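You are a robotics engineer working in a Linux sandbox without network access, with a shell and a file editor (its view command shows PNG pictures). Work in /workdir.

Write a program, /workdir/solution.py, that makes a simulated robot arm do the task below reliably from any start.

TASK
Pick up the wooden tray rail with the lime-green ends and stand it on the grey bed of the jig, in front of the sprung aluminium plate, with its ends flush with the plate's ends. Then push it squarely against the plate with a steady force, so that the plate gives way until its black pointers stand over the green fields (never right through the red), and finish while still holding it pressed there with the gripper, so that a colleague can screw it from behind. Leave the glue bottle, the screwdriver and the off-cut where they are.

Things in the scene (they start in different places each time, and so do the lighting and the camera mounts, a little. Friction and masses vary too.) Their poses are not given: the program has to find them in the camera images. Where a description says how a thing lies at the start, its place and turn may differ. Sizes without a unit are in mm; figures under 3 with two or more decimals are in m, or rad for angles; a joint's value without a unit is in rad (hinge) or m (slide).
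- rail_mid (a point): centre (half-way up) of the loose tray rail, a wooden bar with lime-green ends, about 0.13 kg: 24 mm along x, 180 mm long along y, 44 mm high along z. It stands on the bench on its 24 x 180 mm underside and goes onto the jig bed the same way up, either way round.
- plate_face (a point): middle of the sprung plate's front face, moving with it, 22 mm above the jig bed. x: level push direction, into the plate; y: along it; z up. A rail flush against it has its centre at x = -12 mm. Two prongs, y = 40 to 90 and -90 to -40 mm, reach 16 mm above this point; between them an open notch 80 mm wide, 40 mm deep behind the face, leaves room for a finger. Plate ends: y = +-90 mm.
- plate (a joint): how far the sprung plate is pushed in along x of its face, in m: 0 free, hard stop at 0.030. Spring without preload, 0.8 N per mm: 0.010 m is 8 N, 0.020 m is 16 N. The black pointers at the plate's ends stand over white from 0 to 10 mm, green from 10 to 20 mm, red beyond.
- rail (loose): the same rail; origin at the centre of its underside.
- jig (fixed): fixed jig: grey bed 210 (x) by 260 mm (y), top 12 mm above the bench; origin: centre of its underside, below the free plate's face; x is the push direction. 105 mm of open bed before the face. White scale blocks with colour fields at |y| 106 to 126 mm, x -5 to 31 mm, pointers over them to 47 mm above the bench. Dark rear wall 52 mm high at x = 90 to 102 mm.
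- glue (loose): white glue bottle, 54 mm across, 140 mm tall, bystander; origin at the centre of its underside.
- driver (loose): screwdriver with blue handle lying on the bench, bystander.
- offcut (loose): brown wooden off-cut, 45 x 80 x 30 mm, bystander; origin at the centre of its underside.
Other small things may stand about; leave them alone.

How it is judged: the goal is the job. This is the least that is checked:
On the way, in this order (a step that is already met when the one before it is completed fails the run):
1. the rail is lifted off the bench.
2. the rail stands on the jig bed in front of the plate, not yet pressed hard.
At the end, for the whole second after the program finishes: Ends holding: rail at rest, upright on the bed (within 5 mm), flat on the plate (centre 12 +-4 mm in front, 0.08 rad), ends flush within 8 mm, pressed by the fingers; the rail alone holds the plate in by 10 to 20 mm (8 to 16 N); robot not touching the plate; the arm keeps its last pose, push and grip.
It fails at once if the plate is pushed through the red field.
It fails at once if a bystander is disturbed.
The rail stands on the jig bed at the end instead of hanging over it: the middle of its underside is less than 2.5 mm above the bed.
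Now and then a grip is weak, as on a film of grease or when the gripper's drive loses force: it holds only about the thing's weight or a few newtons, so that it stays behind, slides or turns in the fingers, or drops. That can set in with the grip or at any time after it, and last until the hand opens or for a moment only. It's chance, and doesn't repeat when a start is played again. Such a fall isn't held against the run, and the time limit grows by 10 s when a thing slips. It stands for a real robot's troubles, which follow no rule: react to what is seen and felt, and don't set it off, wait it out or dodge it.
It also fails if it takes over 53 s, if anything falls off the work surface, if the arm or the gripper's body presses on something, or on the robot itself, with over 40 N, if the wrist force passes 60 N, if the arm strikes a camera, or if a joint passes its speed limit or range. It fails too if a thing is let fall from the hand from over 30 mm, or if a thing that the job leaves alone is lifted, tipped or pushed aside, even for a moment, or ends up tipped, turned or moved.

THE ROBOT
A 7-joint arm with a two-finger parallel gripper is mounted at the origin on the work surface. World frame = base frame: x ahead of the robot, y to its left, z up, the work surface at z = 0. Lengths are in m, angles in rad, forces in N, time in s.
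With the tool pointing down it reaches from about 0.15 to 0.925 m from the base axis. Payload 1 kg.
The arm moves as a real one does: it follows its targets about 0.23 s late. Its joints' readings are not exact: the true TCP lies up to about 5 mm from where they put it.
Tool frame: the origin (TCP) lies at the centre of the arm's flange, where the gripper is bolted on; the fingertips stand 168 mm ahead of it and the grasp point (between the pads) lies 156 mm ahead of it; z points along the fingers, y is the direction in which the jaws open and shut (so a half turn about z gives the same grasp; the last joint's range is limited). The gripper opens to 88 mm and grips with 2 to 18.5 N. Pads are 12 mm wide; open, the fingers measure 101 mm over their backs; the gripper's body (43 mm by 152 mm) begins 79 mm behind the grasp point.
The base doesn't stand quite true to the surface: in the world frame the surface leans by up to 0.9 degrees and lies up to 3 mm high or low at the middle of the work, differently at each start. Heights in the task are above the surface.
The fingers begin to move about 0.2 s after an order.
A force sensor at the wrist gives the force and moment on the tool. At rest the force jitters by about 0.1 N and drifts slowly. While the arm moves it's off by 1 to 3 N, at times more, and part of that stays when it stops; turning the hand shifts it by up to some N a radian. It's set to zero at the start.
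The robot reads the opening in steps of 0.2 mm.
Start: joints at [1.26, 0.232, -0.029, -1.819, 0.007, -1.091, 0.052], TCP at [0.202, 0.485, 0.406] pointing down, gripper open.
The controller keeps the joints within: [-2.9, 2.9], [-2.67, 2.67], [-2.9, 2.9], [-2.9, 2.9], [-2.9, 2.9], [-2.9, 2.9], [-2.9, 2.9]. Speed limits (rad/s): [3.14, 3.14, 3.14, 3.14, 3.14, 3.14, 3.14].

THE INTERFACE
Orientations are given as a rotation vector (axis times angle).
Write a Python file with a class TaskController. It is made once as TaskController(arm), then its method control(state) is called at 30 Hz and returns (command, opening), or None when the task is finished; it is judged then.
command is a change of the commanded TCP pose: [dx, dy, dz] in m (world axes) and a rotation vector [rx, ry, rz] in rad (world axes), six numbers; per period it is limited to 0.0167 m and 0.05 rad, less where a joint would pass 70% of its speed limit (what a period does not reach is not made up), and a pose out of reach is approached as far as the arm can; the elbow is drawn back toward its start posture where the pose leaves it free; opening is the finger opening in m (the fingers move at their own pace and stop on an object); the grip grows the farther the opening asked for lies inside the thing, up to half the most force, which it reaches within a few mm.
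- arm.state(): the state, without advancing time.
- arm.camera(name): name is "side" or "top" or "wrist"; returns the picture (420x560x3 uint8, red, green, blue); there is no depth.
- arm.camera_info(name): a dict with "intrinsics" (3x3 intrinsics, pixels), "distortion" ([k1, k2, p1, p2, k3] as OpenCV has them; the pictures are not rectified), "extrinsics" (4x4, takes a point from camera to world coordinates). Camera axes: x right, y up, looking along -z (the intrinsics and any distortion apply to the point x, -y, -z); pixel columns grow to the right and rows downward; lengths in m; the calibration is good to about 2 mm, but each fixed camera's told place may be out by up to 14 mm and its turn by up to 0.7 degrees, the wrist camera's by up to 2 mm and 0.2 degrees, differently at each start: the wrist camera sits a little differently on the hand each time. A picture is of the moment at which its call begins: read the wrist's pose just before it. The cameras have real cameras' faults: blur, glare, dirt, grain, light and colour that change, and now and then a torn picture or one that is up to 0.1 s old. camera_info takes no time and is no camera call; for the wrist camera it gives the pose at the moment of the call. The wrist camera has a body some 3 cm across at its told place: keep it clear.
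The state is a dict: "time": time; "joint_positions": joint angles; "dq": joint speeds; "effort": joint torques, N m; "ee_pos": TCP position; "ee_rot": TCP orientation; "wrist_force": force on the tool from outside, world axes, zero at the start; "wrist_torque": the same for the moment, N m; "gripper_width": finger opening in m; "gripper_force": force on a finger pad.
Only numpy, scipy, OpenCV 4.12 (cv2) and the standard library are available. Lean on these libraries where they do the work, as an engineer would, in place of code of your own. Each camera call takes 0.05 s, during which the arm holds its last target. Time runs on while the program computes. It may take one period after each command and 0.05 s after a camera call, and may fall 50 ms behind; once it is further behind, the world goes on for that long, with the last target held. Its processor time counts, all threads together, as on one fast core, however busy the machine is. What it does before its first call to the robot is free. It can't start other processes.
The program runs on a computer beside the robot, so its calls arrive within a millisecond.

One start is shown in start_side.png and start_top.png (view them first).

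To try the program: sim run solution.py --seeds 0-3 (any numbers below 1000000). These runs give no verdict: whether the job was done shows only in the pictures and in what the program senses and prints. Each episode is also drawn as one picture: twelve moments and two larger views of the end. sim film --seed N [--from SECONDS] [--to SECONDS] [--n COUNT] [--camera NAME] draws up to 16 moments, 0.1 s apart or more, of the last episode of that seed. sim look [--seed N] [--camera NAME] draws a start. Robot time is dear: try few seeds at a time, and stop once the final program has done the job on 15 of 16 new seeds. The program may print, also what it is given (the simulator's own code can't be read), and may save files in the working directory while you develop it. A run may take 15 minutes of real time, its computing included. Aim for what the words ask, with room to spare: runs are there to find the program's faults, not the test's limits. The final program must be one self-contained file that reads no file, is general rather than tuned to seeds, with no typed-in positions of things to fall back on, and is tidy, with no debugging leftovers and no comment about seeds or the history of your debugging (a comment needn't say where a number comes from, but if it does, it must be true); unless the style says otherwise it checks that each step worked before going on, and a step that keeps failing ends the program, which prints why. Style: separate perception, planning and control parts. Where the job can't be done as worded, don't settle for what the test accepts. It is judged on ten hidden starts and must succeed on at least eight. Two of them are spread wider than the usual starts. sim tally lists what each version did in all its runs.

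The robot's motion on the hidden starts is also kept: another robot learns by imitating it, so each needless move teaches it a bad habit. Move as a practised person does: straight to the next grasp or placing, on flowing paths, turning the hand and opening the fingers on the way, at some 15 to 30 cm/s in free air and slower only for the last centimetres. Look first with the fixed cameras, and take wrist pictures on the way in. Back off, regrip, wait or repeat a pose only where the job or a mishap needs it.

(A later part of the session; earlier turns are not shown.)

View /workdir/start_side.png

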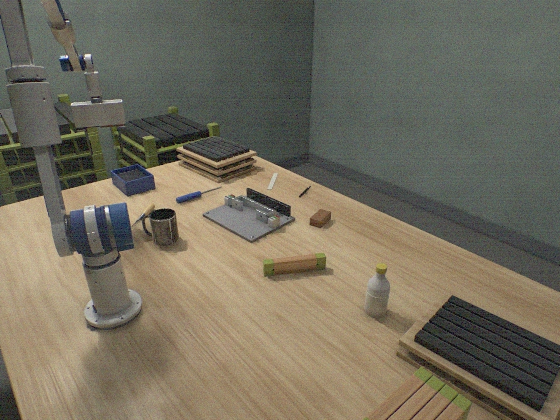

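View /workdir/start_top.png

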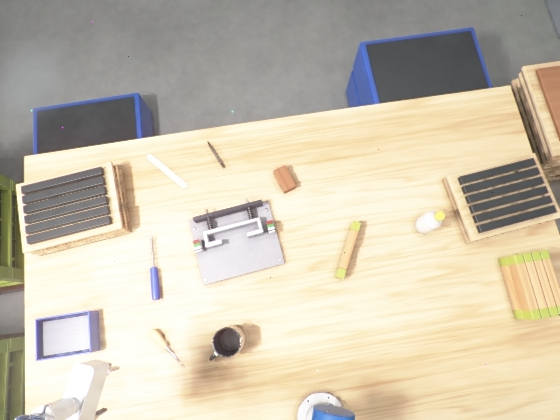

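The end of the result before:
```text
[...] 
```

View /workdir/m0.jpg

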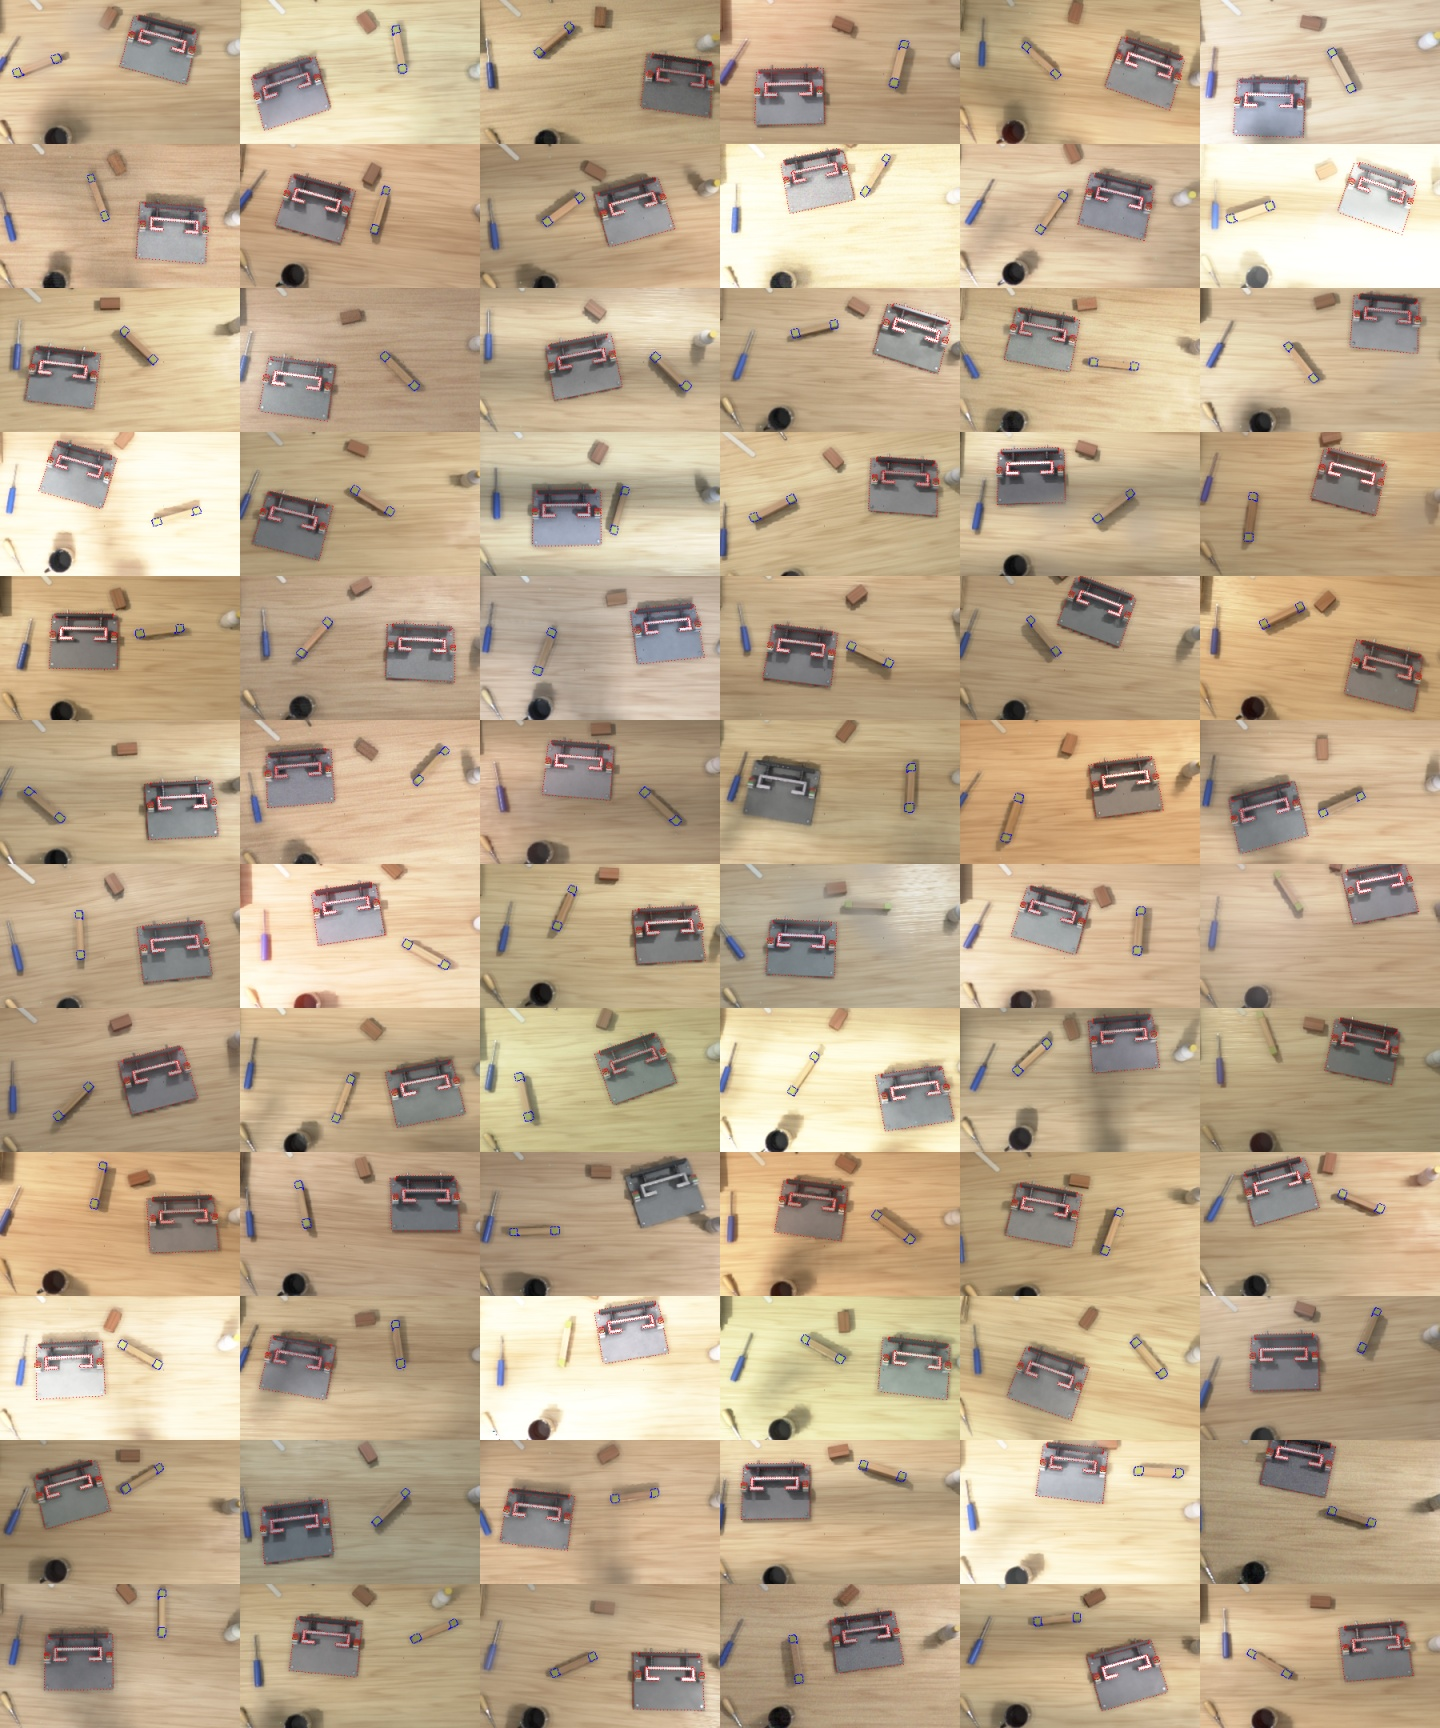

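```bash
cd /workdir; python3 - <<'E'
s=open('dev/part1.py').read()
s=s.replace('''6, 8)
            for flip in (0, np.pi)]''','''6, 5)
            for flip in np.pi * np.array([0, 1, 0.5, 1.5])]''').replace("Poses, either way round, of","Poses, each way round, of")
a=s.index('def find_rail');b=s.index('def find_jig')
s=s[:a]+'''def find_rail(views):
    """Pose of the loose, upright rail on which the fixed cameras agree best, or None."""
    fits = [[refine(view, RAIL, pose, ON_BENCH) for pose in guess_rails(view)] for view in views]
    fits = [[fit for fit in found if stands_alone(view, fit.pose)] for view, found in zip(views, fits)]
    options = [(fit.score, fit.pose) for found in fits for fit in found]
    options += [(a.score + b.score, a.pose) for a, b in product(*fits)
                if np.linalg.norm(a.pose[:2, 3] - b.pose[:2, 3]) < 0.08
                and abs(wrap(yaw_of(a.pose) - yaw_of(b.pose), np.pi)) < 0.2]
    score, pose = max(options, key=lambda option: option[0], default=(0, None))
    return pose if score > 0.38 else None


'''+s[b:]
s+='''

def find_clutter(view, rail, jig):
    """Bench places (x, y) where the top picture shows a bulky thing other than the rail or the jig."""
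    grid = bench_grid(0.006, 0.03)
    pixels = view.project(grid)
    channels, seen = view.sample(pixels)
    levels = np.clip(128 + 80 * (channels - np.median(channels[seen], axis=0)), 0, 255).astype(np.uint8)
    contrast = cv2.absdiff(levels, cv2.medianBlur(levels, 61)) / 80
    view.hide(apply(rail, corners(RAIL_BOX + [[-0.012], [0.012]])))
    view.hide(apply(jig, corners(JIG_BOX + [[-0.012], [0.012]])))
    odd = (contrast > (0.45, 0.14, 0.12)).any(axis=2) & view.sample(pixels)[1]
    return grid[cv2.morphologyEx(odd.astype(np.uint8), cv2.MORPH_OPEN, np.ones((4, 4), np.uint8)) > 0][:, :2]


class Track:
    """Level pose of a thing at rest, sharpened with each wrist picture.

    A weighted median of the sightings outvotes torn and stale pictures.
    """

    def __init__(self, model, guess, least_count):
        self.model, self.least_count = model, least_count
        self.frame = self.pose = level_pose(*guess[:3, 3], yaw_of(guess))
        self.values, self.weights = [np.zeros(4)], [1 / np.square([0.015, 0.015, 0.008, 0.03])]
        self.sure = False

    def update(self, view, speed, turn_rate):
        start = search(view, self.model, self.pose, 0.012 if self.sure else 0.048)
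        fit = refine(view, self.model, start, ON_BENCH)
        if fit.score < LEAST_SCORE or fit.count < self.least_count:
            return
        relative = np.linalg.inv(self.frame) @ fit.pose
        blur = np.array([0.0007 + 0.02 * speed] * 3 + [0.003 + 0.02 * turn_rate])
        self.values.append(np.r_[relative[:3, 3], yaw_of(relative)])
        self.weights.append(1 / (fit.variance[[0, 1, 2, 5]] + blur ** 2))
        values, weights = np.array(self.values), np.array(self.weights)
        median = np.array([weighted_median(*column) for column in zip(values.T, weights.T)])
        self.pose = self.frame @ level_pose(*median)
        agree = (abs(values - median) < 0.005) & (weights > 1 / 0.007 ** 2)
        self.sure = agree[:, :2].sum(axis=0).min() >= 2


def weighted_median(values, weights):
    order = np.argsort(values)
    return np.interp(weights.sum() / 2, np.cumsum(weights[order]) - weights[order] / 2, values[order])


def seen_end(rail, tool):
    """Centre of the rail's lime end under the wrist camera, in the tool's frame."""
    ends = apply(np.linalg.inv(tool) @ rail, [(0, CAP_SPACING / 2, 0), (0, -CAP_SPACING / 2, 0)])
    return ends[ends[:, 0].argmax()]
'''
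s=s.replace('''ON_BENCH = (0.02, 0.02, 0.008, 0.008, 0.008, 0.1)
''','''ON_BENCH = (0.02, 0.02, 0.008, 0.008, 0.008, 0.1)
IN_HAND = (0.0005, 0.005, 0.002, 0.03, 0.003, 0.03)
ON_SLIDE = (0.01, 0.01, 0.001, 0.002, 0.002, 0.005)
LEAST_SCORE = 0.25
''')
open('dev/part1.py','w').write(s)
E
cat > dev/part2.py <<'E'


# ========================================================================== planning

# The hand's place is planned as (x, y, z, yaw) of the grasp point, fingers pointing down.
TRAVEL_SPEED, VERTICAL_SPEED, TOUCH_SPEED, PUSH_SPEED = 0.28, 0.20, 0.016, 0.035
TURN_SPEED = 1.0
LOOK_HEIGHT = 0.165         # grasp point above the bench: both rail ends in view, fingers over the bottle
LOW_CARRY, HIGH_CARRY = 0.085, 0.165    # rail's underside: over the jig, over the bottle
APPROACH_OPENING = 0.054
STAND_OFF = 0.016           # gap to the plate at which the rail is stood down
TOUCH_MARGIN = 0.007        # height from which the rail is felt down
PRESS_DEPTH = 0.015         # middle of the green field
SEAT_FORCE = 4.0            # keeps the rail flat on the bed
WRIST_RANGE = 2.55
UP = np.array([0, 0, 1.0, 0])


class Path:
    """The hand's target as a sum of smooth strokes, which may overlap and so blend."""

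    def __init__(self, place):
        self.hold(place)

    def hold(self, place):
        self.goal, self.strokes = np.array(place, float), []

    def move(self, now, change, speed=TRAVEL_SPEED, ramp=0.5):
        """Add a stroke and return the time at which it ends."""
        cruise = max(np.linalg.norm(change[:3]) / speed, abs(change[3]) / TURN_SPEED, 0.1)
        self.strokes.append((now, cruise, ramp, np.array(change)))
        self.goal = self.goal + change
        return now + cruise + ramp

    def steer(self, now, goal):
        """Bend the strokes under way toward a slightly different goal."""
        if np.any(goal != self.goal):
            self.move(now, goal - self.goal, speed=0.1, ramp=0.25)

    def brake(self, now, ramp=0.2):
        place = self.at(now)
        run_out = (self.at(now + PERIOD) - place) / PERIOD * ramp / 2
        self.goal, self.strokes = place + run_out, [(now - ramp, ramp, ramp, 2 * run_out)]

    def at(self, now):
        def eased(time, ramp):
            part = np.clip(time / ramp, 0, 1)
            return ramp * (part ** 3 - part ** 4 / 2) + max(time - ramp, 0)

        self.strokes = [stroke for stroke in self.strokes if now < sum(stroke[:3]) + 1]
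        return self.goal - sum(change * (1 - (eased(now - start, ramp) - eased(now - start - cruise, ramp)) / cruise)
                               for start, cruise, ramp, change in self.strokes)


def tool_pose(place):
    x, y, z, yaw = place
    return level_pose(x, y, z + GRASP_REACH, yaw) @ np.diag([1, -1, -1, 1])


def grasp_place(rail, near_yaw):
    """Jaws across the middle of the rail, by the half turn closest to `near_yaw`."""
    return np.r_[rail[:3, 3], near_yaw + wrap(yaw_of(rail) + np.pi / 2 - near_yaw, np.pi)]


def stand_place(jig, held, near_yaw):
    """Where the hand stands the rail, whose pose in the tool's frame is `held`, before the plate."""
    rail = tool_pose((0, 0, 0, near_yaw)) @ held
    turn = wrap(yaw_of(jig) - yaw_of(rail), np.pi)
    centre = apply(jig, (-RAIL_WIDTH / 2 - STAND_OFF, 0, BED_HEIGHT + RAIL_HEIGHT / 2))
    return np.r_[centre - apply(level_pose(0, 0, 0, turn), rail[:3, 3]), near_yaw + turn]


def choose_yaws(place, wrist_joint, rail, jig):
    """Hand yaws at the rail and at the jig that turn least and keep the last joint in range."""
    def choices(pose):
        swing = np.arctan2(pose[1, 3], pose[0, 3]) - np.arctan2(place[1], place[0])
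        yaws = grasp_place(pose, place[3])[3] + np.pi * np.arange(-1, 2)
        return yaws[abs(wrist_joint + swing - (yaws - place[3])) < WRIST_RANGE]

    return min(product(choices(rail), choices(jig)),
               key=lambda yaws: abs(yaws[0] - place[3]) + 1.5 * abs(yaws[1] - yaws[0]))


def carry_height(start, end, clutter):
    """Carry low, where a slip does least harm, unless the rail would sweep over something."""
    places = np.linspace(start, end, 20)
    offsets = clutter[:, None] - places[:, :2]
    cos, sin = np.cos(places[:, 3]), np.sin(places[:, 3])
    along = abs(offsets[..., 0] * cos + offsets[..., 1] * sin) - RAIL_LENGTH / 2
    across = abs(offsets[..., 1] * cos - offsets[..., 0] * sin) - RAIL_WIDTH / 2
    return HIGH_CARRY if np.any(np.maximum(along, across) < 0.025) else LOW_CARRY


# =========================================================================== control

MAX_STEP, MAX_TURN = 0.0160, 0.044      # per period, within what the arm accepts
PICTURE_INTERVAL = 0.17
FIRM_GRIP = 5.0
BUMP_FORCE = 8.0
ATTEMPTS = 5


class Mishap(Exception):
    """A step did not work."""


class TaskController:
    """Runs the job as a generator that yields once per control period."""

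    def __init__(self, arm):
        self.arm = arm
        self.fixed_cameras = [Camera(arm, "top"), Camera(arm, "side")]
        self.wrist_camera = Camera(arm, "wrist")
        self.sent = np.zeros(4)
        self.history = deque(maxlen=24)
        self.sense(arm.state())
        self.sent = self.place.copy()
        self.path = Path(self.sent)
        self.opening = self.width
        self.picture_time = -np.inf
        self.sag = np.zeros(4)          # measured place minus target, at rest
        self.free_force = np.zeros(3)   # wrist force with the rail hanging free
        self.rail = self.jig = self.held = self.clutter = self.carry = self.jig_yaw = None
        self.steps = self.job()

    def control(self, state):
        self.sense(state)
        try:
            next(self.steps)
        except StopIteration:
            return None
        step = self.path.at(self.arm.state()["time"] + PERIOD) - self.sent
        step /= max(1, np.linalg.norm(step[:3]) / MAX_STEP, abs(step[3]) / MAX_TURN)
        self.sent = self.sent + step
        return np.r_[step[:3], 0, 0, step[3]], self.opening

    # ---- sensing

    def sense(self, state):
        self.now, self.force = state["time"], np.array(state["wrist_force"])
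        self.width, self.grip = state["gripper_width"], state["gripper_force"]
        self.wrist_joint = state["joint_positions"][-1]
        self.tool = make_pose(state["ee_pos"], state["ee_rot"])
        yaw = self.sent[3] + wrap(yaw_of(self.tool) + np.pi - self.sent[3])
        self.place = np.r_[apply(self.tool, (0, 0, GRASP_REACH)), yaw]
        if not self.history or self.now > self.history[-1][0] + PERIOD / 2:
            self.history.append((self.now, self.place, self.force))

    def rates(self):
        """Speed and turn rate of the hand."""
        (then, before, _), (now, after, _) = self.history[-2], self.history[-1]
        velocity = (after - before) / (now - then)
        return np.linalg.norm(velocity[:3]), abs(velocity[3])

    def recent_force(self, count):
        return np.median([force for _, _, force in self.history][-count:], axis=0)

    def picture_due(self):
        return self.now >= self.picture_time + PICTURE_INTERVAL

    def wrist_view(self):
        self.sense(self.arm.state())
        self.picture_time = self.now
        view = self.wrist_camera.look()
        hide_hand(view, self.tool, self.width)
        return view

    def holding(self):
        return self.opening == 0 and self.width > RAIL_WIDTH - 0.005

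    def wait_until(self, time):
        while self.now < time:
            yield

    # ---- the job

    def job(self):
        for attempt in range(ATTEMPTS):
            try:
                yield from (self.recover() if attempt else self.survey())
                yield from self.approach()
                yield from self.grasp()
                yield from self.transfer()
                yield from self.press()
                return
            except Mishap as mishap:
                print(f"{self.now:.1f} s: {mishap}")
                self.path.brake(self.now)
        print(f"Giving up after {ATTEMPTS} attempts.")

    def survey(self):
        """Find the rail and the jig with the fixed cameras."""
        views = [camera.look() for camera in self.fixed_cameras]
        rail, jig = find_rail(views), find_jig(views)
        if rail is None or jig is None:
            raise Mishap(f"the fixed cameras do not show the {'rail' if rail is None else 'jig'}")
        rail[2, 3], jig[2, 3] = RAIL_HEIGHT / 2, 0
        self.rail, self.jig = Track(RAIL, rail, 30), Track(JIG, jig, 40)
        self.clutter = find_clutter(views[0], rail, jig)
        yield

    def approach(self):
        """Sweep down onto the rail, correcting the aim with wrist pictures on the way."""
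        yaw, self.jig_yaw = choose_yaws(self.place, self.wrist_joint, self.rail.pose, self.jig.pose)
        goal = grasp_place(self.rail.pose, yaw)
        held = np.linalg.inv(tool_pose(goal)) @ self.rail.pose
        self.carry = carry_height(goal, stand_place(self.jig.pose, held, self.jig_yaw), self.clutter)
        goal[2] = LOOK_HEIGHT
        self.opening = APPROACH_OPENING
        overhead = self.path.move(self.now, goal - self.path.goal)
        down = None
        while down is None or self.now < down + 0.05:
            offset = self.place - grasp_place(self.rail.pose, yaw)
            if self.picture_due() and self.now > overhead - 0.8 and offset[2] > 0.06:
                self.rail.update(self.wrist_view(), *self.rates())
            goal = grasp_place(self.rail.pose, yaw)
            if down is None:
                if self.rail.sure and self.now > overhead - 0.4:
                    down = self.path.move(self.now, UP * (goal[2] - LOOK_HEIGHT), VERTICAL_SPEED, ramp=0.6)
                elif self.now > overhead + 1.2:
                    raise Mishap("the wrist camera does not find the rail")
                else:
                    goal[2] = LOOK_HEIGHT
            elif self.force[2] - self.recent_force(24)[2] > BUMP_FORCE:
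                self.path.hold(self.place + 0.003 * UP)
                raise Mishap("the fingers met something on the way down")
            self.path.steer(self.now, goal)
            yield

    def grasp(self):
        """Close on the rail and note how it sits in the hand."""
        self.opening = 0.0
        deadline, firm = self.now + 1.0, 0
        while firm < 2:
            if self.now > deadline:
                raise Mishap(f"no firm grip: {1000 * self.width:.0f} mm, {self.grip:.1f} N")
            yield
            firm = firm + 1 if self.grip > FIRM_GRIP and abs(self.width - RAIL_WIDTH) < 0.004 else 0
        self.sag = self.place - self.sent
        held = np.linalg.inv(self.tool) @ self.rail.pose
        held[1, 3] = 0
        view = self.wrist_view()
        fit = refine(view, RAIL, self.tool @ held, IN_HAND)
        self.held = np.linalg.inv(self.tool) @ fit.pose if fit.score > LEAST_SCORE else held

    def slip(self, view):
        """How far the rail's visible end has moved in the hand since the grasp."""
        expected = self.tool @ self.held
        fit = refine(view, RAIL, expected, IN_HAND)
        hide_rail(view, fit.pose)
        if fit.score < LEAST_SCORE:
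            return np.inf
        return np.linalg.norm(seen_end(fit.pose, self.tool) - seen_end(expected, self.tool))

    def transfer(self):
        """Lift the rail, carry it over in one arc and stand it on the bed."""
        source = self.path.goal
        top = self.carry + RAIL_HEIGHT / 2
        risen = self.path.move(self.now, UP * (top - source[2]), VERTICAL_SPEED, ramp=0.4)
        overhead = down = None
        doubts = 0
        while down is None or self.now < down - 0.1:
            if self.picture_due():
                view = self.wrist_view()
                doubts = doubts + 1 if self.slip(view) > 0.005 or self.grip < FIRM_GRIP else 0
                if overhead and self.now > overhead - 1.0:
                    self.jig.update(view, *self.rates())
            if not self.holding():
                raise Mishap("the rail has left the fingers")
            if doubts >= 2 and overhead is None:
                raise Mishap("the rail slips as it is lifted")
            goal = stand_place(self.jig.pose, self.held, self.jig_yaw) + TOUCH_MARGIN * UP - self.sag
            above = np.r_[goal[:2], top, goal[3]]
            if overhead is None:
                if self.now > risen - 0.3 and not doubts:
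                    overhead = self.path.move(self.now, above - self.path.goal)
            elif down is None:
                self.path.steer(self.now, above)
                if self.jig.sure and self.now > overhead - 0.3:
                    down = self.path.move(self.now, goal - above, VERTICAL_SPEED, ramp=0.6)
                elif self.now > overhead + 1.5:
                    raise Mishap("the wrist camera does not find the jig")
            else:
                self.path.steer(self.now, goal)
                if self.force[2] - self.recent_force(24)[2] > BUMP_FORCE:
                    break
            yield
        yield from self.touch_down(TOUCH_SPEED, goal[2] - 0.025)
        if doubts >= 2:
            raise Mishap("the rail has slipped in the fingers")
        if self.place[2] > goal[2] + 0.004:
            raise Mishap("the rail came down on something above the bed")

    def touch_down(self, speed, lowest):
        """Lower the rail until it is felt to stand."""
        while True:
            self.free_force = self.recent_force(16)
            moving_fast = self.rates()[0] > 0.06
            if self.force[2] - self.free_force[2] > (BUMP_FORCE if moving_fast else 2.5):
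                self.path.hold(np.r_[self.sent[:2], self.place[2] - self.sag[2], self.sent[3]])
                return
            if not self.holding():
                raise Mishap("the rail has left the fingers")
            if self.place[2] < lowest:
                raise Mishap("nothing is felt under the rail")
            self.path.goal -= UP * speed * PERIOD
            yield

    def press(self):
        """Slide the rail into the plate until travel and force both put the pointers in the green."""
        jig = self.jig.pose
        forward = np.r_[jig[:3, 0], 0]
        drags, speed, steady = [0.0], 0.0, 0
        deadline = self.now + 8
        while steady < 10:
            force = self.recent_force(3) - self.free_force
            push = -force @ forward[:3]
            by_travel = (np.linalg.inv(jig) @ self.tool @ self.held)[0, 3] + RAIL_WIDTH / 2
            if -STAND_OFF + 0.003 < by_travel < -0.003:
                drags.append(push)
            by_force = (push - np.clip(np.median(drags), -1, 3)) / SPRING_RATE
            if not self.holding() or self.grip < FIRM_GRIP or self.width > RAIL_WIDTH + 0.004:
                raise Mishap("the grip gave way while pressing")
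            if abs(by_force - max(by_travel, 0)) > 0.009 or self.now > deadline:
                raise Mishap(f"the plate does not give as it should: {push:.1f} N at {1000 * by_travel:.0f} mm")
            remaining = PRESS_DEPTH - (by_travel + by_force) / 2
            settled = abs(remaining) < 0.001
            wanted = 0 if settled else np.clip(1.8 * remaining + np.sign(remaining) * 0.001, -0.01, PUSH_SPEED)
            speed = min(wanted, speed + 0.15 * PERIOD)
            rise = np.clip(0.0005 * (force[2] - SEAT_FORCE), -0.004, 0.004) - (0.004 if force[2] < 1.5 else 0)
            self.path.goal += (speed * forward + rise * UP) * PERIOD
            steady = steady + 1 if settled and abs(force[2] - SEAT_FORCE) < 1.5 else 0
            yield

    def recover(self):
        if self.holding():
            yield from self.touch_down(0.04, 0.012)
        self.opening = APPROACH_OPENING
        yield from self.wait_until(self.now + 0.5)
        yield from self.wait_until(self.path.move(self.now, UP * (LOOK_HEIGHT - self.path.goal[2])) + 0.3)
        self.wrist_view()
        yield from self.survey()
E
cat > dev/logger.py <<'E'

import pickle as _p, os as _o, time as _t
_Base=TaskController
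class _Arm:
    def __init__(s,a): s.a=a; s.pics=[]; s.state=a.state; s.camera_info=a.camera_info; s.c=None
    def camera(s,n):
        st=s.a.state(); i=s.a.camera_info(n); im=s.a.camera(n); c=s.c
        s.pics.append(dict(cam=n,st=st,info=i,im=im,phase=c.ph,fits=[])); return im
_refine=refine
_A=[]
def refine(view,model,start,*a,**k):
    f=_refine(view,model,start,*a,**k)
    if _A and _A[-1].pics: _A[-1].pics[-1]['fits'].append(('RAIL' if model is RAIL else 'JIG' if model is JIG else 'PLATE',start,tuple(f)))
    return f
class TaskController(_Base):
    def __init__(s,arm):
        s.ph='init'; a=_Arm(arm); a.c=s; _A.append(a); s.log=[]; super().__init__(a)
        s.id='%05d'%(int(abs(arm.camera_info('top')['extrinsics'][0][3])*1e8)%100000); print('ID',s.id)
        s.f=open('/workdir/data/run_%s.pkl'%s.id,'wb',buffering=0); s.n=0
    def control(s,st):
        t=_t.process_time()
        r=super().control(st)
        g=s.steps; names=[]
        while g is not None and getattr(g,'gi_yieldfrom',None) is not None: g=g.gi_yieldfrom; names.append(g.__name__)
        s.ph='/'.join(names)
        if r is None: s.ph='end'; s.arm.camera('wrist')
        _p.dump((dict(st=st,sent=s.sent.copy(),place=s.place,ph=s.ph,op=s.opening,cpu=_t.process_time()-t,rail=s.rail and s.rail.pose,jig=s.jig and s.jig.pose,held=s.held,ff=s.free_force,sag=s.sag),s.arm.pics[s.n:]),s.f); s.n=len(s.arm.pics)
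        return r
E
cat > dev/run.sh <<'E'
cd /workdir; cat dev/part1.py dev/part2.py > solution.py; cat solution.py dev/logger.py $2 > dev/logged.py
sim run dev/logged.py --seeds $1 > dev/out.txt; python3 - <<'P'
import re,os
t=open('/workdir/dev/out.txt').read()
for m in re.finditer(r'seed (\d+): .*?ID (\d+)',t,re.S): os.replace(f'/workdir/data/run_{m[2]}.pkl',f'/workdir/data/s{m[1]}.pkl')
print(re.sub(r'\n  peaks \(.*?\):|\n  printed:\n    ID \d+','',t))
P
E
cat > dev/an.py <<'E'
import sys,pickle; sys.path.insert(0,'/workdir')
import solution as S
from solution import *
np.set_printoptions(precision=1,suppress=True,linewidth=200,sign=' ',floatmode='fixed')
def load(s):
    L=[];P=[];f=open(f'/workdir/data/s{s}.pkl','rb')
    while 1:
        try: a,b=pickle.load(f)
        except Exception: return L,P
        L.append(a);P+=b
def view(p):
    i=p['info'];im=cv2.undistort(p['im'],i['intrinsics'],i['distortion']);v=View(im,i['intrinsics'],i['extrinsics'])
    tool=make_pose(p['st']['ee_pos'],p['st']['ee_rot'])
    if p['cam']=='wrist': hide_hand(v,tool,p['st']['gripper_width'])
    return v,im[...,::-1].copy(),tool
def draw(im,v,m,pose,c):
    for u in v.project(apply(pose,m.outline(v,pose)[0])): cv2.circle(im,tuple(int(round(k)) for k in u),2,c,-1)
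def tile(o,n,name,f=.6):
    o=[cv2.resize(x,None,fx=f,fy=f,interpolation=cv2.INTER_AREA) for x in o]
    while len(o)%n:o.append(o[0]*0)
    cv2.imwrite(name,np.vstack([np.hstack(o[k:k+n]) for k in range(0,len(o),n)]))
if __name__=='__main__':
    mode,s=sys.argv[1:3];a,b=map(float,sys.argv[3:5]) if len(sys.argv)>4 else (0,99);k=int(sys.argv[5]) if len(sys.argv)>5 else 1
    L,P=load(s)
    if mode=='log':
        for l in L[::k]:
            st=l['st']
            if a<=st['time']<=b: print('%5.2f'%st['time'],l['ph'][-12:],l['place'][:3]*1e3,np.degrees(l['place'][3:]),(l['place']-l['sent'])*1e3,'F',st['wrist_force'],'w %.1f g %.1f cpu %d'%(st['gripper_width']*1e3,st['gripper_force'],l['cpu']*1e3))
    else:
        o=[]
        for p in P[::k]:
            if not a<=p['st']['time']<=b or p['cam']!='wrist': continue
            v,im,tool=view(p);txt=''
            for n,st,f in p['fits'][-3:]:
                draw(im,v,getattr(S,n),f[0],(255,0,0) if n=='RAIL' else (0,0,255))
                txt+=f" | {n} {f[2]:.2f} {f[3]} "+(f"end {seen_end(f[0],tool)*1e3}" if n=='RAIL' and p['st']['gripper_width']<.03 else f"{f[0][:3,3]*1e3} {np.degrees(yaw_of(f[0])):.1f} sd{np.sqrt(f[1][:3])*1e3}")
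            print('%5.2f'%p['st']['time'],p['phase'][-10:],txt)
            cv2.drawContours(im,cv2.findContours(v.mask,1,1)[0],-1,(0,255,255));cv2.putText(im,'%.2f'%p['st']['time'],(5,25),0,.9,(255,255,0),2);o.append(im)
        tile(o,5,'/workdir/m0.jpg',.55)
E
for s in 33 39 41 45 47 50 56 71; do p=$(sim look --seed $s --camera side | awk '{print $2}'); mv $p looks/side_$s.png; done; OPENBLAS_NUM_THREADS=1 python3 dev/t2.py | tr '|' '\n' | grep False;  bash dev/run.sh 0-1; python3 dev/an.py pic 1; python3 dev/an.py log 1 0 99 4
```

```text
seed 0: ran (13.21 s, 0.07 s of it while the program computed) {'wrist_N': 16.45, 'joint_speed': 0.34}
seed 1: ran (12.72 s, 0.07 s of it while the program computed) {'wrist_N': 16.21, 'joint_speed': 0.45}
seed 0 drawn, picture: /workdir/pics/film_5_0.png
seed 1 drawn, picture: /workdir/pics/film_5_1.png
2 run

 2.47 approach  | RAIL 0.55 28 [ 572.7 -147.4   18.4] -82.4 sd[ 8.4  1.6  6.8]
 2.65 approach  | RAIL 0.42 59 [ 572.6 -145.7   17.8] -82.4 sd[ 2.6  0.8  3.7]
 2.83 approach  | RAIL 0.55 87 [ 574.6 -146.3   23.2] -86.5 sd[ 0.7  0.3  1.3]
 3.02 approach  | RAIL 0.53 83 [ 575.4 -145.4   24.8] -86.0 sd[ 0.6  0.3  1.4]
 3.20 approach  | RAIL 0.45 92 [ 576.2 -145.4   24.6] -86.3 sd[ 0.6  0.4  1.4]
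 3.38 approach  | RAIL 0.48 92 [ 576.7 -145.3   25.2] -85.7 sd[ 0.4  0.3  1.3]
 3.57 approach  | RAIL 0.48 85 [ 576.5 -145.2   25.6] -85.5 sd[ 0.4  0.4  1.4]
 3.75 approach  | RAIL 0.41 72 [ 576.3 -144.8   22.6] -85.6 sd[ 0.7  0.3  2.4]
 4.77 grasp  | RAIL 0.56 46 end [ 75.7  -0.5 157.7]
 4.95 transfer  | RAIL 0.59 46 end [ 75.6  -0.5 159.7]
 5.13 transfer  | RAIL 0.60 46 end [ 75.5  -0.4 159.9]
 5.32 transfer  | RAIL 0.60 46 end [ 75.5  -0.4 159.5]
 5.50 transfer  | RAIL 0.62 46 end [ 75.6  -0.3 160.1]
 5.68 transfer  | RAIL 0.60 46 end [ 75.5  -0.4 160.1]
 5.87 transfer  | RAIL 0.56 46 end [ 75.3  -0.4 160.5]
 6.05 transfer  | RAIL 0.53 46 end [ 75.2  -0.3 160.6]
 6.23 transfer  | RAIL 0.52 46 end [ 75.2  -0.1 160.2]
 6.42 transfer  | RAIL 0.54 46 end [ 75.3  -0.2 159.9]
 6.60 transfer  | RAIL 0.53 46 end [ 75.3  -0.2 159.9] | JIG 0.32 51 [429.1 285.8  -0.6] 14.7 sd[ 1.9  2.3  2.9]
 6.78 transfer  | RAIL 0.52 46 end [ 75.3  -0.1 159.7] | JIG 0.49 92 [429.9 286.6  -0.8] 14.3 sd[ 1.1  1.3  2.0]
 6.97 transfer  | RAIL 0.52 46 end [  75.3    0.1  159.8] | JIG 0.56 117 [ 430.5  285.7    0.8] 14.1 sd[ 0.6  0.7  1.6]
 7.15 transfer  | RAIL 0.52 46 end [  74.9    0.1  160.0] | JIG 0.58 135 [ 429.6  284.9    2.0] 14.3 sd[ 0.4  0.4  1.1]
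 7.33 transfer  | RAIL 0.59 46 end [ 75.2  -0.2 161.6] | JIG 0.58 154 [ 428.7  285.2    2.4] 14.3 sd[ 0.3  0.3  0.8]
 7.52 transfer  | RAIL 0.58 46 end [ 75.4  -0.4 160.8] | JIG 0.63 165 [ 428.6  284.4    2.1] 14.2 sd[ 0.3  0.3  0.7]
 7.70 transfer  | RAIL 0.59 46 end [ 75.5  -0.3 161.0] | JIG 0.67 143 [ 428.7  283.5    0.9] 14.4 sd[ 0.3  0.3  0.6]
 7.88 transfer  | RAIL 0.56 46 end [ 75.5  -0.5 160.7] | JIG 0.69 131 [ 428.4  283.3    2.1] 14.4 sd[ 0.2  0.3  0.5]
11.37 end 
 0.00 survey [ 201.8  484.7  249.6] [ 67.4] [ 0.0  0.0  0.0 -0.0] F [ 0.0  0.0  0.0] w 88.1 g 0.0 cpu 199
 0.30 approach [ 201.8  484.7  249.7] [ 67.4] [-1.1  2.0  0.3  3.5] F [-0.1 -0.1  0.0] w 88.1 g 0.0 cpu 1
 0.43 approach [ 201.9  484.7  249.6] [ 67.4] [-7.9 13.3  1.9 23.5] F [-0.1 -0.0 -0.1] w 86.0 g 0.0 cpu 1
 0.57 approach [ 204.3  480.8  249.3] [ 67.0] [-19.3  32.8   4.8  57.7] F [ 0.3  1.1  0.9] w 64.7 g 0.0 cpu 1
 0.70 approach [ 213.3  465.8  247.2] [ 65.5] [-28.7  48.8   7.0  86.5] F [ 0.1  0.3 -1.1] w 54.7 g 0.0 cpu 1
 0.83 approach [ 228.3  441.4  244.0] [ 63.0] [-32.7  56.3   8.2  99.7] F [-1.3  0.1  0.1] w 54.1 g 0.0 cpu 0
 0.97 approach [ 246.3  411.8  240.1] [ 60.0] [-33.6  58.6   8.7 103.5] F [ 0.7  0.4 -0.4] w 53.9 g 0.0 cpu 1
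 1.10 approach [ 265.0  380.8  235.9] [ 56.8] [-33.9  59.5   8.9 104.8] F [-1.8  0.1 -0.1] w 53.9 g 0.0 cpu 1
 1.23 approach [ 283.9  349.3  231.4] [ 53.6] [-34.0  59.8   8.9 105.2] F [-0.7  0.4  0.1] w 53.9 g 0.0 cpu 0
 1.37 approach [ 302.7  317.5  227.0] [ 50.4] [-34.1  59.9   8.9 105.4] F [ 0.6  0.7  1.2] w 53.9 g 0.0 cpu 1
 1.50 approach [ 321.5  285.7  222.6] [ 47.2] [-34.2  59.9   8.9 105.4] F [-0.6 -0.2 -0.2] w 53.9 g 0.0 cpu 1
 1.63 approach [ 340.3  253.9  218.5] [ 43.9] [-34.4  60.0   9.2 105.4] F [-1.4  1.0 -1.2] w 53.9 g 0.0 cpu 1
 1.77 approach [ 359.2  222.2  214.8] [ 40.7] [-34.4  60.1   9.9 105.3] F [-1.9  0.6  0.5] w 53.9 g 0.0 cpu 1
 1.90 approach [ 377.6  190.2  210.1] [ 37.5] [-35.0  60.0   9.6 105.3] F [-0.4  0.6  1.5] w 53.9 g 0.0 cpu 1
 2.03 approach [ 395.3  157.9  204.9] [ 34.2] [-36.3  59.6   8.9 105.1] F [-1.1  0.5 -0.0] w 53.9 g 0.0 cpu 1
 2.17 approach [ 414.1  126.3  200.6] [ 31.0] [-36.4  59.9   9.0 104.9] F [ 0.1  0.7 -0.9] w 53.9 g 0.0 cpu 0
 2.30 approach [ 432.9   94.6  196.3] [ 27.8] [-36.5  60.1   9.1 104.7] F [ 0.4  0.4  0.3] w 53.9 g 0.0 cpu 0
 2.43 approach [ 451.7   62.9  192.0] [ 24.5] [-36.7  60.2   9.2 104.6] F [-1.8 -1.6  0.0] w 53.9 g 0.0 cpu 1
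 2.62 approach [ 476.3   21.2  186.3] [ 20.3] [-38.1  62.3   9.6 108.0] F [-0.5  0.4  1.8] w 53.9 g 0.0 cpu 0
 2.80 approach [501.7 -20.9 180.7] [ 16.0] [-40.9  69.4  10.0 105.8] F [-1.7 -0.3  1.6] w 53.9 g 0.0 cpu 1
 2.98 approach [528.2 -68.7 175.3] [ 11.6] [-38.5  65.8   9.5  97.0] F [-2.3 -0.1 -0.4] w 53.9 g 0.0 cpu 1
 3.17 approach [ 553.8 -115.3  170.0] [ 7.6] [-20.0  30.3  14.2  62.6] F [-1.4 -0.1  0.4] w 53.9 g 0.0 cpu 1
 3.35 approach [ 567.3 -140.9  161.4] [ 4.7] [-7.4  4.6 29.7 15.9] F [-2.4 -1.1 -0.1] w 53.9 g 0.0 cpu 1
 3.53 approach [ 574.1 -144.8  142.9] [ 4.1] [-1.6  0.6 45.7  2.1] F [-3.4 -0.1  0.2] w 53.9 g 0.0 cpu 1
 3.72 approach [ 575.6 -144.9  112.2] [ 4.0] [-0.8  0.4 50.2 -4.5] F [-1.3  0.0  0.2] w 53.9 g 0.0 cpu 1
 3.90 approach [ 576.5 -144.9   78.0] [ 4.1] [ 0.0  0.4 42.0 -3.4] F [-2.5  0.1 -0.4] w 53.9 g 0.0 cpu 1
 4.03 approach [ 576.7 -145.0   55.1] [ 4.3] [ 0.3  0.3 28.0 -1.6] F [-1.7  0.9 -0.7] w 53.9 g 0.0 cpu 1
 4.17 approach [ 576.4 -144.9   38.3] [ 4.3] [-0.0  0.4 13.4 -0.0] F [-1.7  0.0 -0.2] w 53.9 g 0.0 cpu 1
 4.30 grasp [ 576.5 -145.2   29.9] [ 4.4] [ 0.0  0.1  5.0  0.1] F [-1.2  0.0 -0.1] w 53.9 g 0.0 cpu 1
 4.43 grasp [ 576.7 -145.4   27.0] [ 4.4] [ 0.2 -0.1  2.1  0.0] F [-1.6 -0.2  0.2] w 53.9 g 0.0 cpu 0
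 4.57 grasp [ 576.5 -145.4   25.4] [ 4.3] [ 0.1 -0.1  0.5 -0.0] F [-1.3 -0.1  0.1] w 47.7 g 0.0 cpu 0
 4.70 grasp [ 576.2 -145.3   24.5] [ 4.3] [-0.2 -0.0 -0.5 -0.0] F [-1.7 -0.2  0.0] w 24.6 g 0.0 cpu 1
 4.88 transfer [ 576.2 -145.2   24.6] [ 4.4] [-0.3  0.1 -3.8  0.0] F [-1.6 -0.1 -1.2] w 24.0 g 9.2 cpu 1
 5.07 transfer [ 576.4 -145.3   27.2] [ 4.3] [ -0.1  -0.0 -24.7  -0.1] F [-1.8 -0.3 -1.2] w 24.0 g 9.2 cpu 0
 5.25 transfer [ 575.0 -145.1   42.9] [ 4.3] [ -1.5   0.2 -44.1  -0.3] F [-1.6  0.5 -2.7] w 24.0 g 9.2 cpu 1
 5.43 transfer [ 576.6 -145.5   73.5] [ 4.3] [  2.3  -5.4 -32.1  15.8] F [-1.1 -0.2 -2.0] w 24.0 g 9.2 cpu 1
 5.62 transfer [ 575.6 -142.2   97.4] [ 3.6] [ 13.0 -29.1  -9.6  88.6] F [-1.9  0.5 -1.2] w 24.0 g 9.2 cpu 0
 5.80 transfer [ 568.6 -122.9  106.2] [ 0.3] [ 25.3 -54.8  -0.8 172.5] F [-1.7  0.2 -1.2] w 24.0 g 9.2 cpu 1
 5.98 transfer [553.1 -86.2 107.7] [-6.2] [ 30.1 -65.2   0.7 208.0] F [-4.0 -0.8 -1.7] w 24.0 g 9.2 cpu 0
 6.17 transfer [534.3 -40.9 108.1] [-14.1] [ 31.5 -67.1   1.1 218.4] F [-1.5  0.5 -1.2] w 24.0 g 9.2 cpu 1
 6.35 transfer [ 514.2    6.1  108.2] [-22.5] [ 31.7 -67.3   1.2 220.7] F [-3.1  0.9 -1.9] w 24.0 g 9.2 cpu 1
 6.53 transfer [ 494.0   53.2  108.2] [-30.9] [ 31.7 -67.4   1.2 221.2] F [-2.3  1.2 -1.1] w 24.0 g 9.2 cpu 1
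 6.72 transfer [ 473.7  100.4  108.2] [-39.4] [ 29.1 -64.6   1.2 222.9] F [-4.1 -1.3  0.0] w 24.0 g 9.2 cpu 1
 6.90 transfer [ 454.9  145.8  108.2] [-48.0] [ 20.8 -56.2   1.2 230.6] F [-2.5  1.2 -1.8] w 24.0 g 9.2 cpu 1
 7.08 transfer [ 440.3  184.9  108.6] [-56.8] [ 23.0 -60.3   1.6 226.9] F [-2.7  1.8 -0.6] w 24.0 g 9.2 cpu 1
 7.27 transfer [ 425.6  226.0  108.7] [-65.5] [ 20.0 -47.0   1.8 166.4] F [-2.4  0.3 -1.6] w 24.0 g 9.2 cpu 1
 7.45 transfer [ 411.3  260.6  108.5] [-72.0] [  8.6 -17.9   8.1  71.0] F [-2.0  2.1  0.2] w 24.0 g 9.2 cpu 1
 7.63 transfer [ 405.7  274.1  105.0] [-75.1] [ 3.3 -3.9 25.2 18.2] F [-3.0  1.5 -1.1] w 24.0 g 9.2 cpu 0
 7.82 transfer [ 403.5  278.5   89.1] [-75.8] [  1.6   1.0  33.1   5.1] F [-3.3  2.1  0.3] w 24.0 g 9.2 cpu 1
 8.00 transfer [ 402.1  277.7   66.1] [-76.0] [ 0.3  0.6 21.1 -0.9] F [-2.9  2.1 -0.7] w 24.0 g 9.2 cpu 1
 8.13 r/touch_down [ 401.9  277.0   53.7] [-76.0] [ 0.1  0.1 10.9 -1.0] F [-2.0  1.8 -1.3] w 24.0 g 9.2 cpu 1
 8.27 r/touch_down [ 401.9  276.8   47.1] [-76.0] [ 0.1 -0.0  6.4 -0.5] F [-2.6  1.7 -1.2] w 24.0 g 9.2 cpu 0
 8.40 r/touch_down [ 402.0  276.9   43.8] [-76.0] [ 0.3  0.0  5.2 -0.2] F [-2.1  1.6 -0.8] w 24.0 g 9.2 cpu 1
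 8.53 r/touch_down [ 402.0  276.9   41.2] [-76.0] [ 0.2  0.1  4.8 -0.1] F [-2.5  1.7 -1.0] w 24.0 g 9.2 cpu 0
 8.67 r/touch_down [ 402.0  276.9   38.9] [-76.0] [ 0.2  0.0  4.6 -0.0] F [-2.6  1.9 -1.2] w 24.0 g 9.2 cpu 1
 8.80 press [ 402.1  277.0   37.1] [-76.0] [-0.7 -0.2 -1.0  0.0] F [-3.1  1.4  2.6] w 24.0 g 9.2 cpu 1
 8.93 press [ 402.3  276.9   36.5] [-76.0] [-4.1 -1.1 -1.6  0.1] F [-3.2  1.6  1.3] w 24.0 g 9.2 cpu 1
 9.07 press [ 402.7  276.5   36.5] [-76.0] [-8.1 -2.7 -1.0  0.2] F [-2.6  1.7 -1.0] w 24.0 g 9.2 cpu 1
 9.20 press [ 406.6  277.5   37.7] [-76.0] [-8.8 -2.8  1.0 -0.1] F [-2.1  1.8 -0.6] w 24.0 g 9.2 cpu 1
 9.33 press [ 411.6  279.3   38.1] [-76.0] [-8.2 -2.2  2.2 -0.2] F [-2.5  1.6 -0.9] w 24.0 g 9.2 cpu 2
 9.47 press [ 415.6  280.2   37.1] [-76.0] [-8.2 -2.3  2.0  0.1] F [-3.8  1.6 -0.8] w 24.0 g 9.3 cpu 1
 9.60 press [ 418.3  280.9   35.9] [-76.0] [-8.7 -2.4  1.2  0.4] F [-6.7  0.9  3.0] w 24.0 g 9.3 cpu 1
 9.73 press [ 421.1  281.5   34.8] [-76.0] [-8.5 -2.5  0.1  0.6] F [-8.2  0.1  2.9] w 24.0 g 9.2 cpu 1
 9.87 press [ 422.9  281.9   33.9] [-75.9] [-8.7 -2.6 -0.8  0.8] F [-9.6 -0.3  2.9] w 24.0 g 9.2 cpu 1
10.00 press [ 424.3  282.2   33.4] [-75.9] [-8.9 -2.7 -1.3  0.9] F [-10.8  -0.4   2.6] w 24.0 g 9.2 cpu 1
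10.13 press [ 425.5  282.5   33.0] [-75.9] [-9.1 -2.8 -1.6  1.1] F [-11.7  -0.8   2.9] w 24.0 g 9.2 cpu 1
10.27 press [ 426.4  282.7   32.7] [-75.9] [-9.3 -2.9 -2.0  1.3] F [-12.2  -1.1   3.0] w 24.0 g 9.2 cpu 1
10.40 press [ 427.2  282.8   32.5] [-75.9] [-9.5 -3.0 -2.2  1.4] F [-12.9  -1.0   2.7] w 24.0 g 9.2 cpu 1
10.53 press [ 427.8  283.0   32.3] [-75.9] [-9.6 -3.0 -2.4  1.4] F [-13.3  -1.3   2.7] w 24.0 g 9.2 cpu 1
10.67 press [ 428.4  283.1   32.1] [-75.9] [-9.7 -3.1 -2.6  1.4] F [-13.9  -1.2   2.9] w 24.0 g 9.2 cpu 1
10.80 press [ 428.8  283.2   31.9] [-75.9] [-9.8 -3.2 -2.7  1.6] F [-14.3  -1.2   2.8] w 24.0 g 9.2 cpu 1
10.93 press [ 429.2  283.2   31.8] [-75.9] [-9.9 -3.2 -2.8  1.6] F [-14.4  -1.5   2.9] w 24.0 g 9.2 cpu 2
11.07 press [ 429.4  283.3   31.6] [-75.9] [-9.8 -3.2 -3.0  1.7] F [-14.7  -1.4   2.9] w 24.0 g 9.2 cpu 1
11.20 press [ 429.7  283.3   31.4] [-75.9] [-9.6 -3.2 -3.2  1.7] F [-14.7  -1.5   2.9] w 24.0 g 9.2 cpu 0
11.33 press [ 429.9  283.3   31.3] [-75.9] [-9.3 -3.1 -3.4  1.7] F [-14.9  -1.6   2.8] w 24.0 g 9.2 cpu 1
Traceback (most recent call last):
  File "/workdir/dev/t2.py", line 11, in <module>
    v=vs[0];im=ims[0];t=time.time();r=find_rail(vs);j=find_jig(vs);t=time.time()-t
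                                      ~~~~~~~~~^^^^
  File "/workdir/dev/part1.py", line 352, in find_rail
    options += [(a.score + b.score, a.pose) for a, b in product(*fits)
                                                ^^^^
ValueError: not enough values to unpack (expected 2, got 1)
```

View /workdir/m0.jpg

```bash
cd /workdir; sed -i 's/r=find_rail(vs)/r=find_rail((vs+vs)[:2])/' dev/t2.py; OPENBLAS_NUM_THREADS=1 python3 dev/t2.py | tr '|' '\n' | grep False
cat > dev/ends.py <<'E'
from an import *
import glob,os
BASE=EdgeModel(base_parts(),.005)
o=[]
for s in sys.argv[1:]:
    f=max(glob.glob(f'/workdir/pics/film_*_{s}.png'),key=os.path.getmtime);im=cv2.resize(cv2.imread(f)[675:,:600],(560,420));cv2.putText(im,s,(5,60),0,1.5,(255,255,0),3)
    L,P=load(s);l=L[-1];v,w,tool=view(P[-1])
    if l['ph']=='end' and l['held'] is not None:
        r=refine(v,RAIL,tool@l['held'],IN_HAND);draw(w,v,RAIL,r.pose,(255,0,0));hide_rail(v,r.pose);J=l['jig'];iJ=np.linalg.inv(J)
        p=refine(v,PLATE,search(v,PLATE,J@make_pose((.015,0,0)),.012),ON_SLIDE);draw(w,v,PLATE,p.pose,(0,0,255))
        v.hide(apply(p.pose,corners(box_mm((0,50),(-90,90),(12,50)))))
        b=refine(v,BASE,J,ON_SLIDE);draw(w,v,BASE,b.pose,(0,255,0));F=l['st']['wrist_force']-l['ff']
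        print(s,'rail',(iJ@r.pose)[:3,3]*1e3,'%.2f'%r.score,'plate',(iJ@p.pose)[:2,3]*1e3,'%.2f'%p.score,'base',(iJ@b.pose)[:2,3]*1e3,'%.2f'%b.score,'F',F@J[:3,:3],'top z %.0f'%(1e3*max(x['place'][2] for x in L if 'transfer' in x['ph'])),'sag',l['sag']*1e3,'minscore',[round(min([f[2][2] for q in P if q['cam']=='wrist' for f in q['fits'] if f[0]==n and f[2][3]>40]).item(),2) for n in('RAIL','JIG')])
    o+=[im,w]
tile(o,4,'/workdir/m1.jpg',.65)
E
python3 dev/ends.py 0 1
```

View /workdir/m1.jpg

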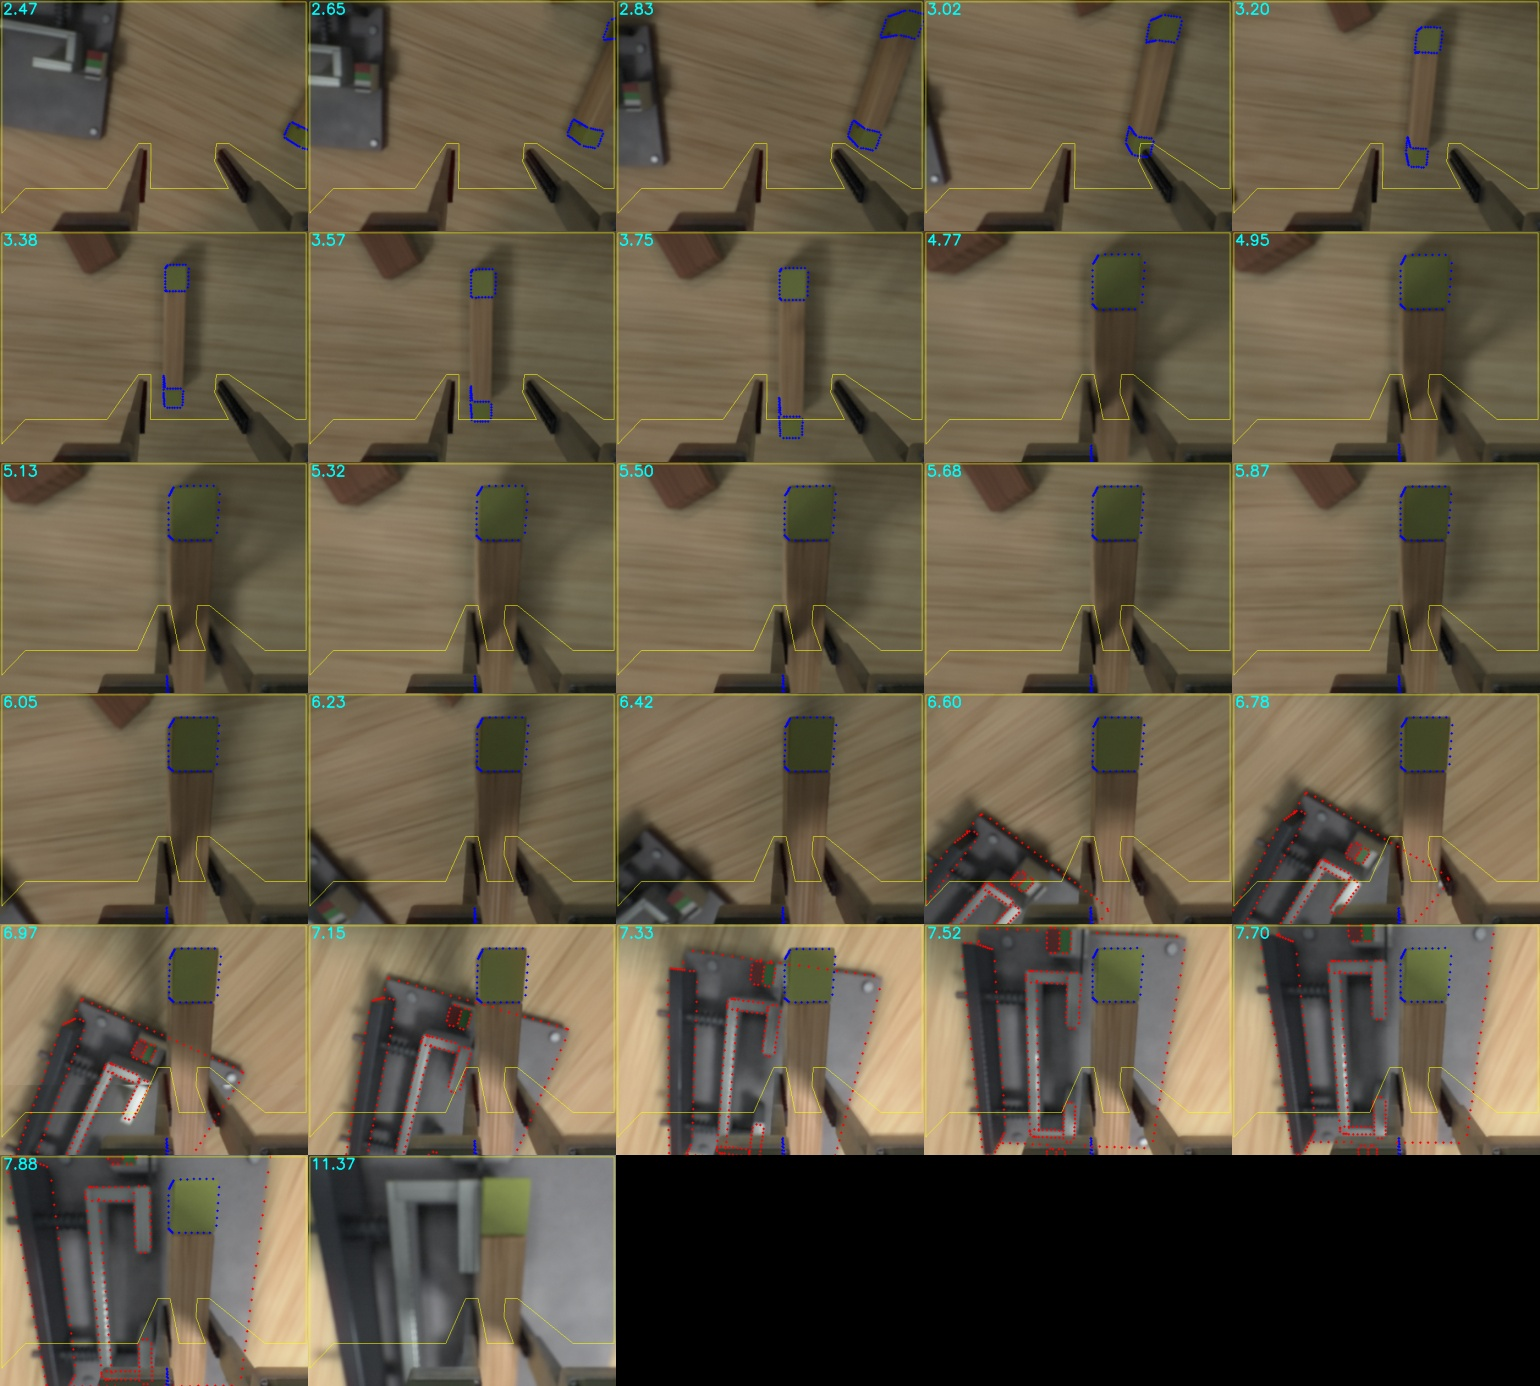

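```text
 47 [0.31, 0.12, 0.02] False True 0.13 
0 rail [  1.7   0.8  28.6] 0.38 plate [ 13.9   0.6] 0.68 base [ 0.9 -0.0] 0.64 F [-12.9   1.1   3.5] top z 108 sag [ 0.2  0.0  0.4  0.2] minscore [0.34, 0.55]
1 rail [ 1.1 -0.6 29.4] 0.38 plate [14.6 -0.5] 0.69 base [-0.8 -0.0] 0.47 F [-12.8  -0.3   3.9] top z 109 sag [-0.2 -0.0 -0.4  0.0] minscore [0.41, 0.32]
```

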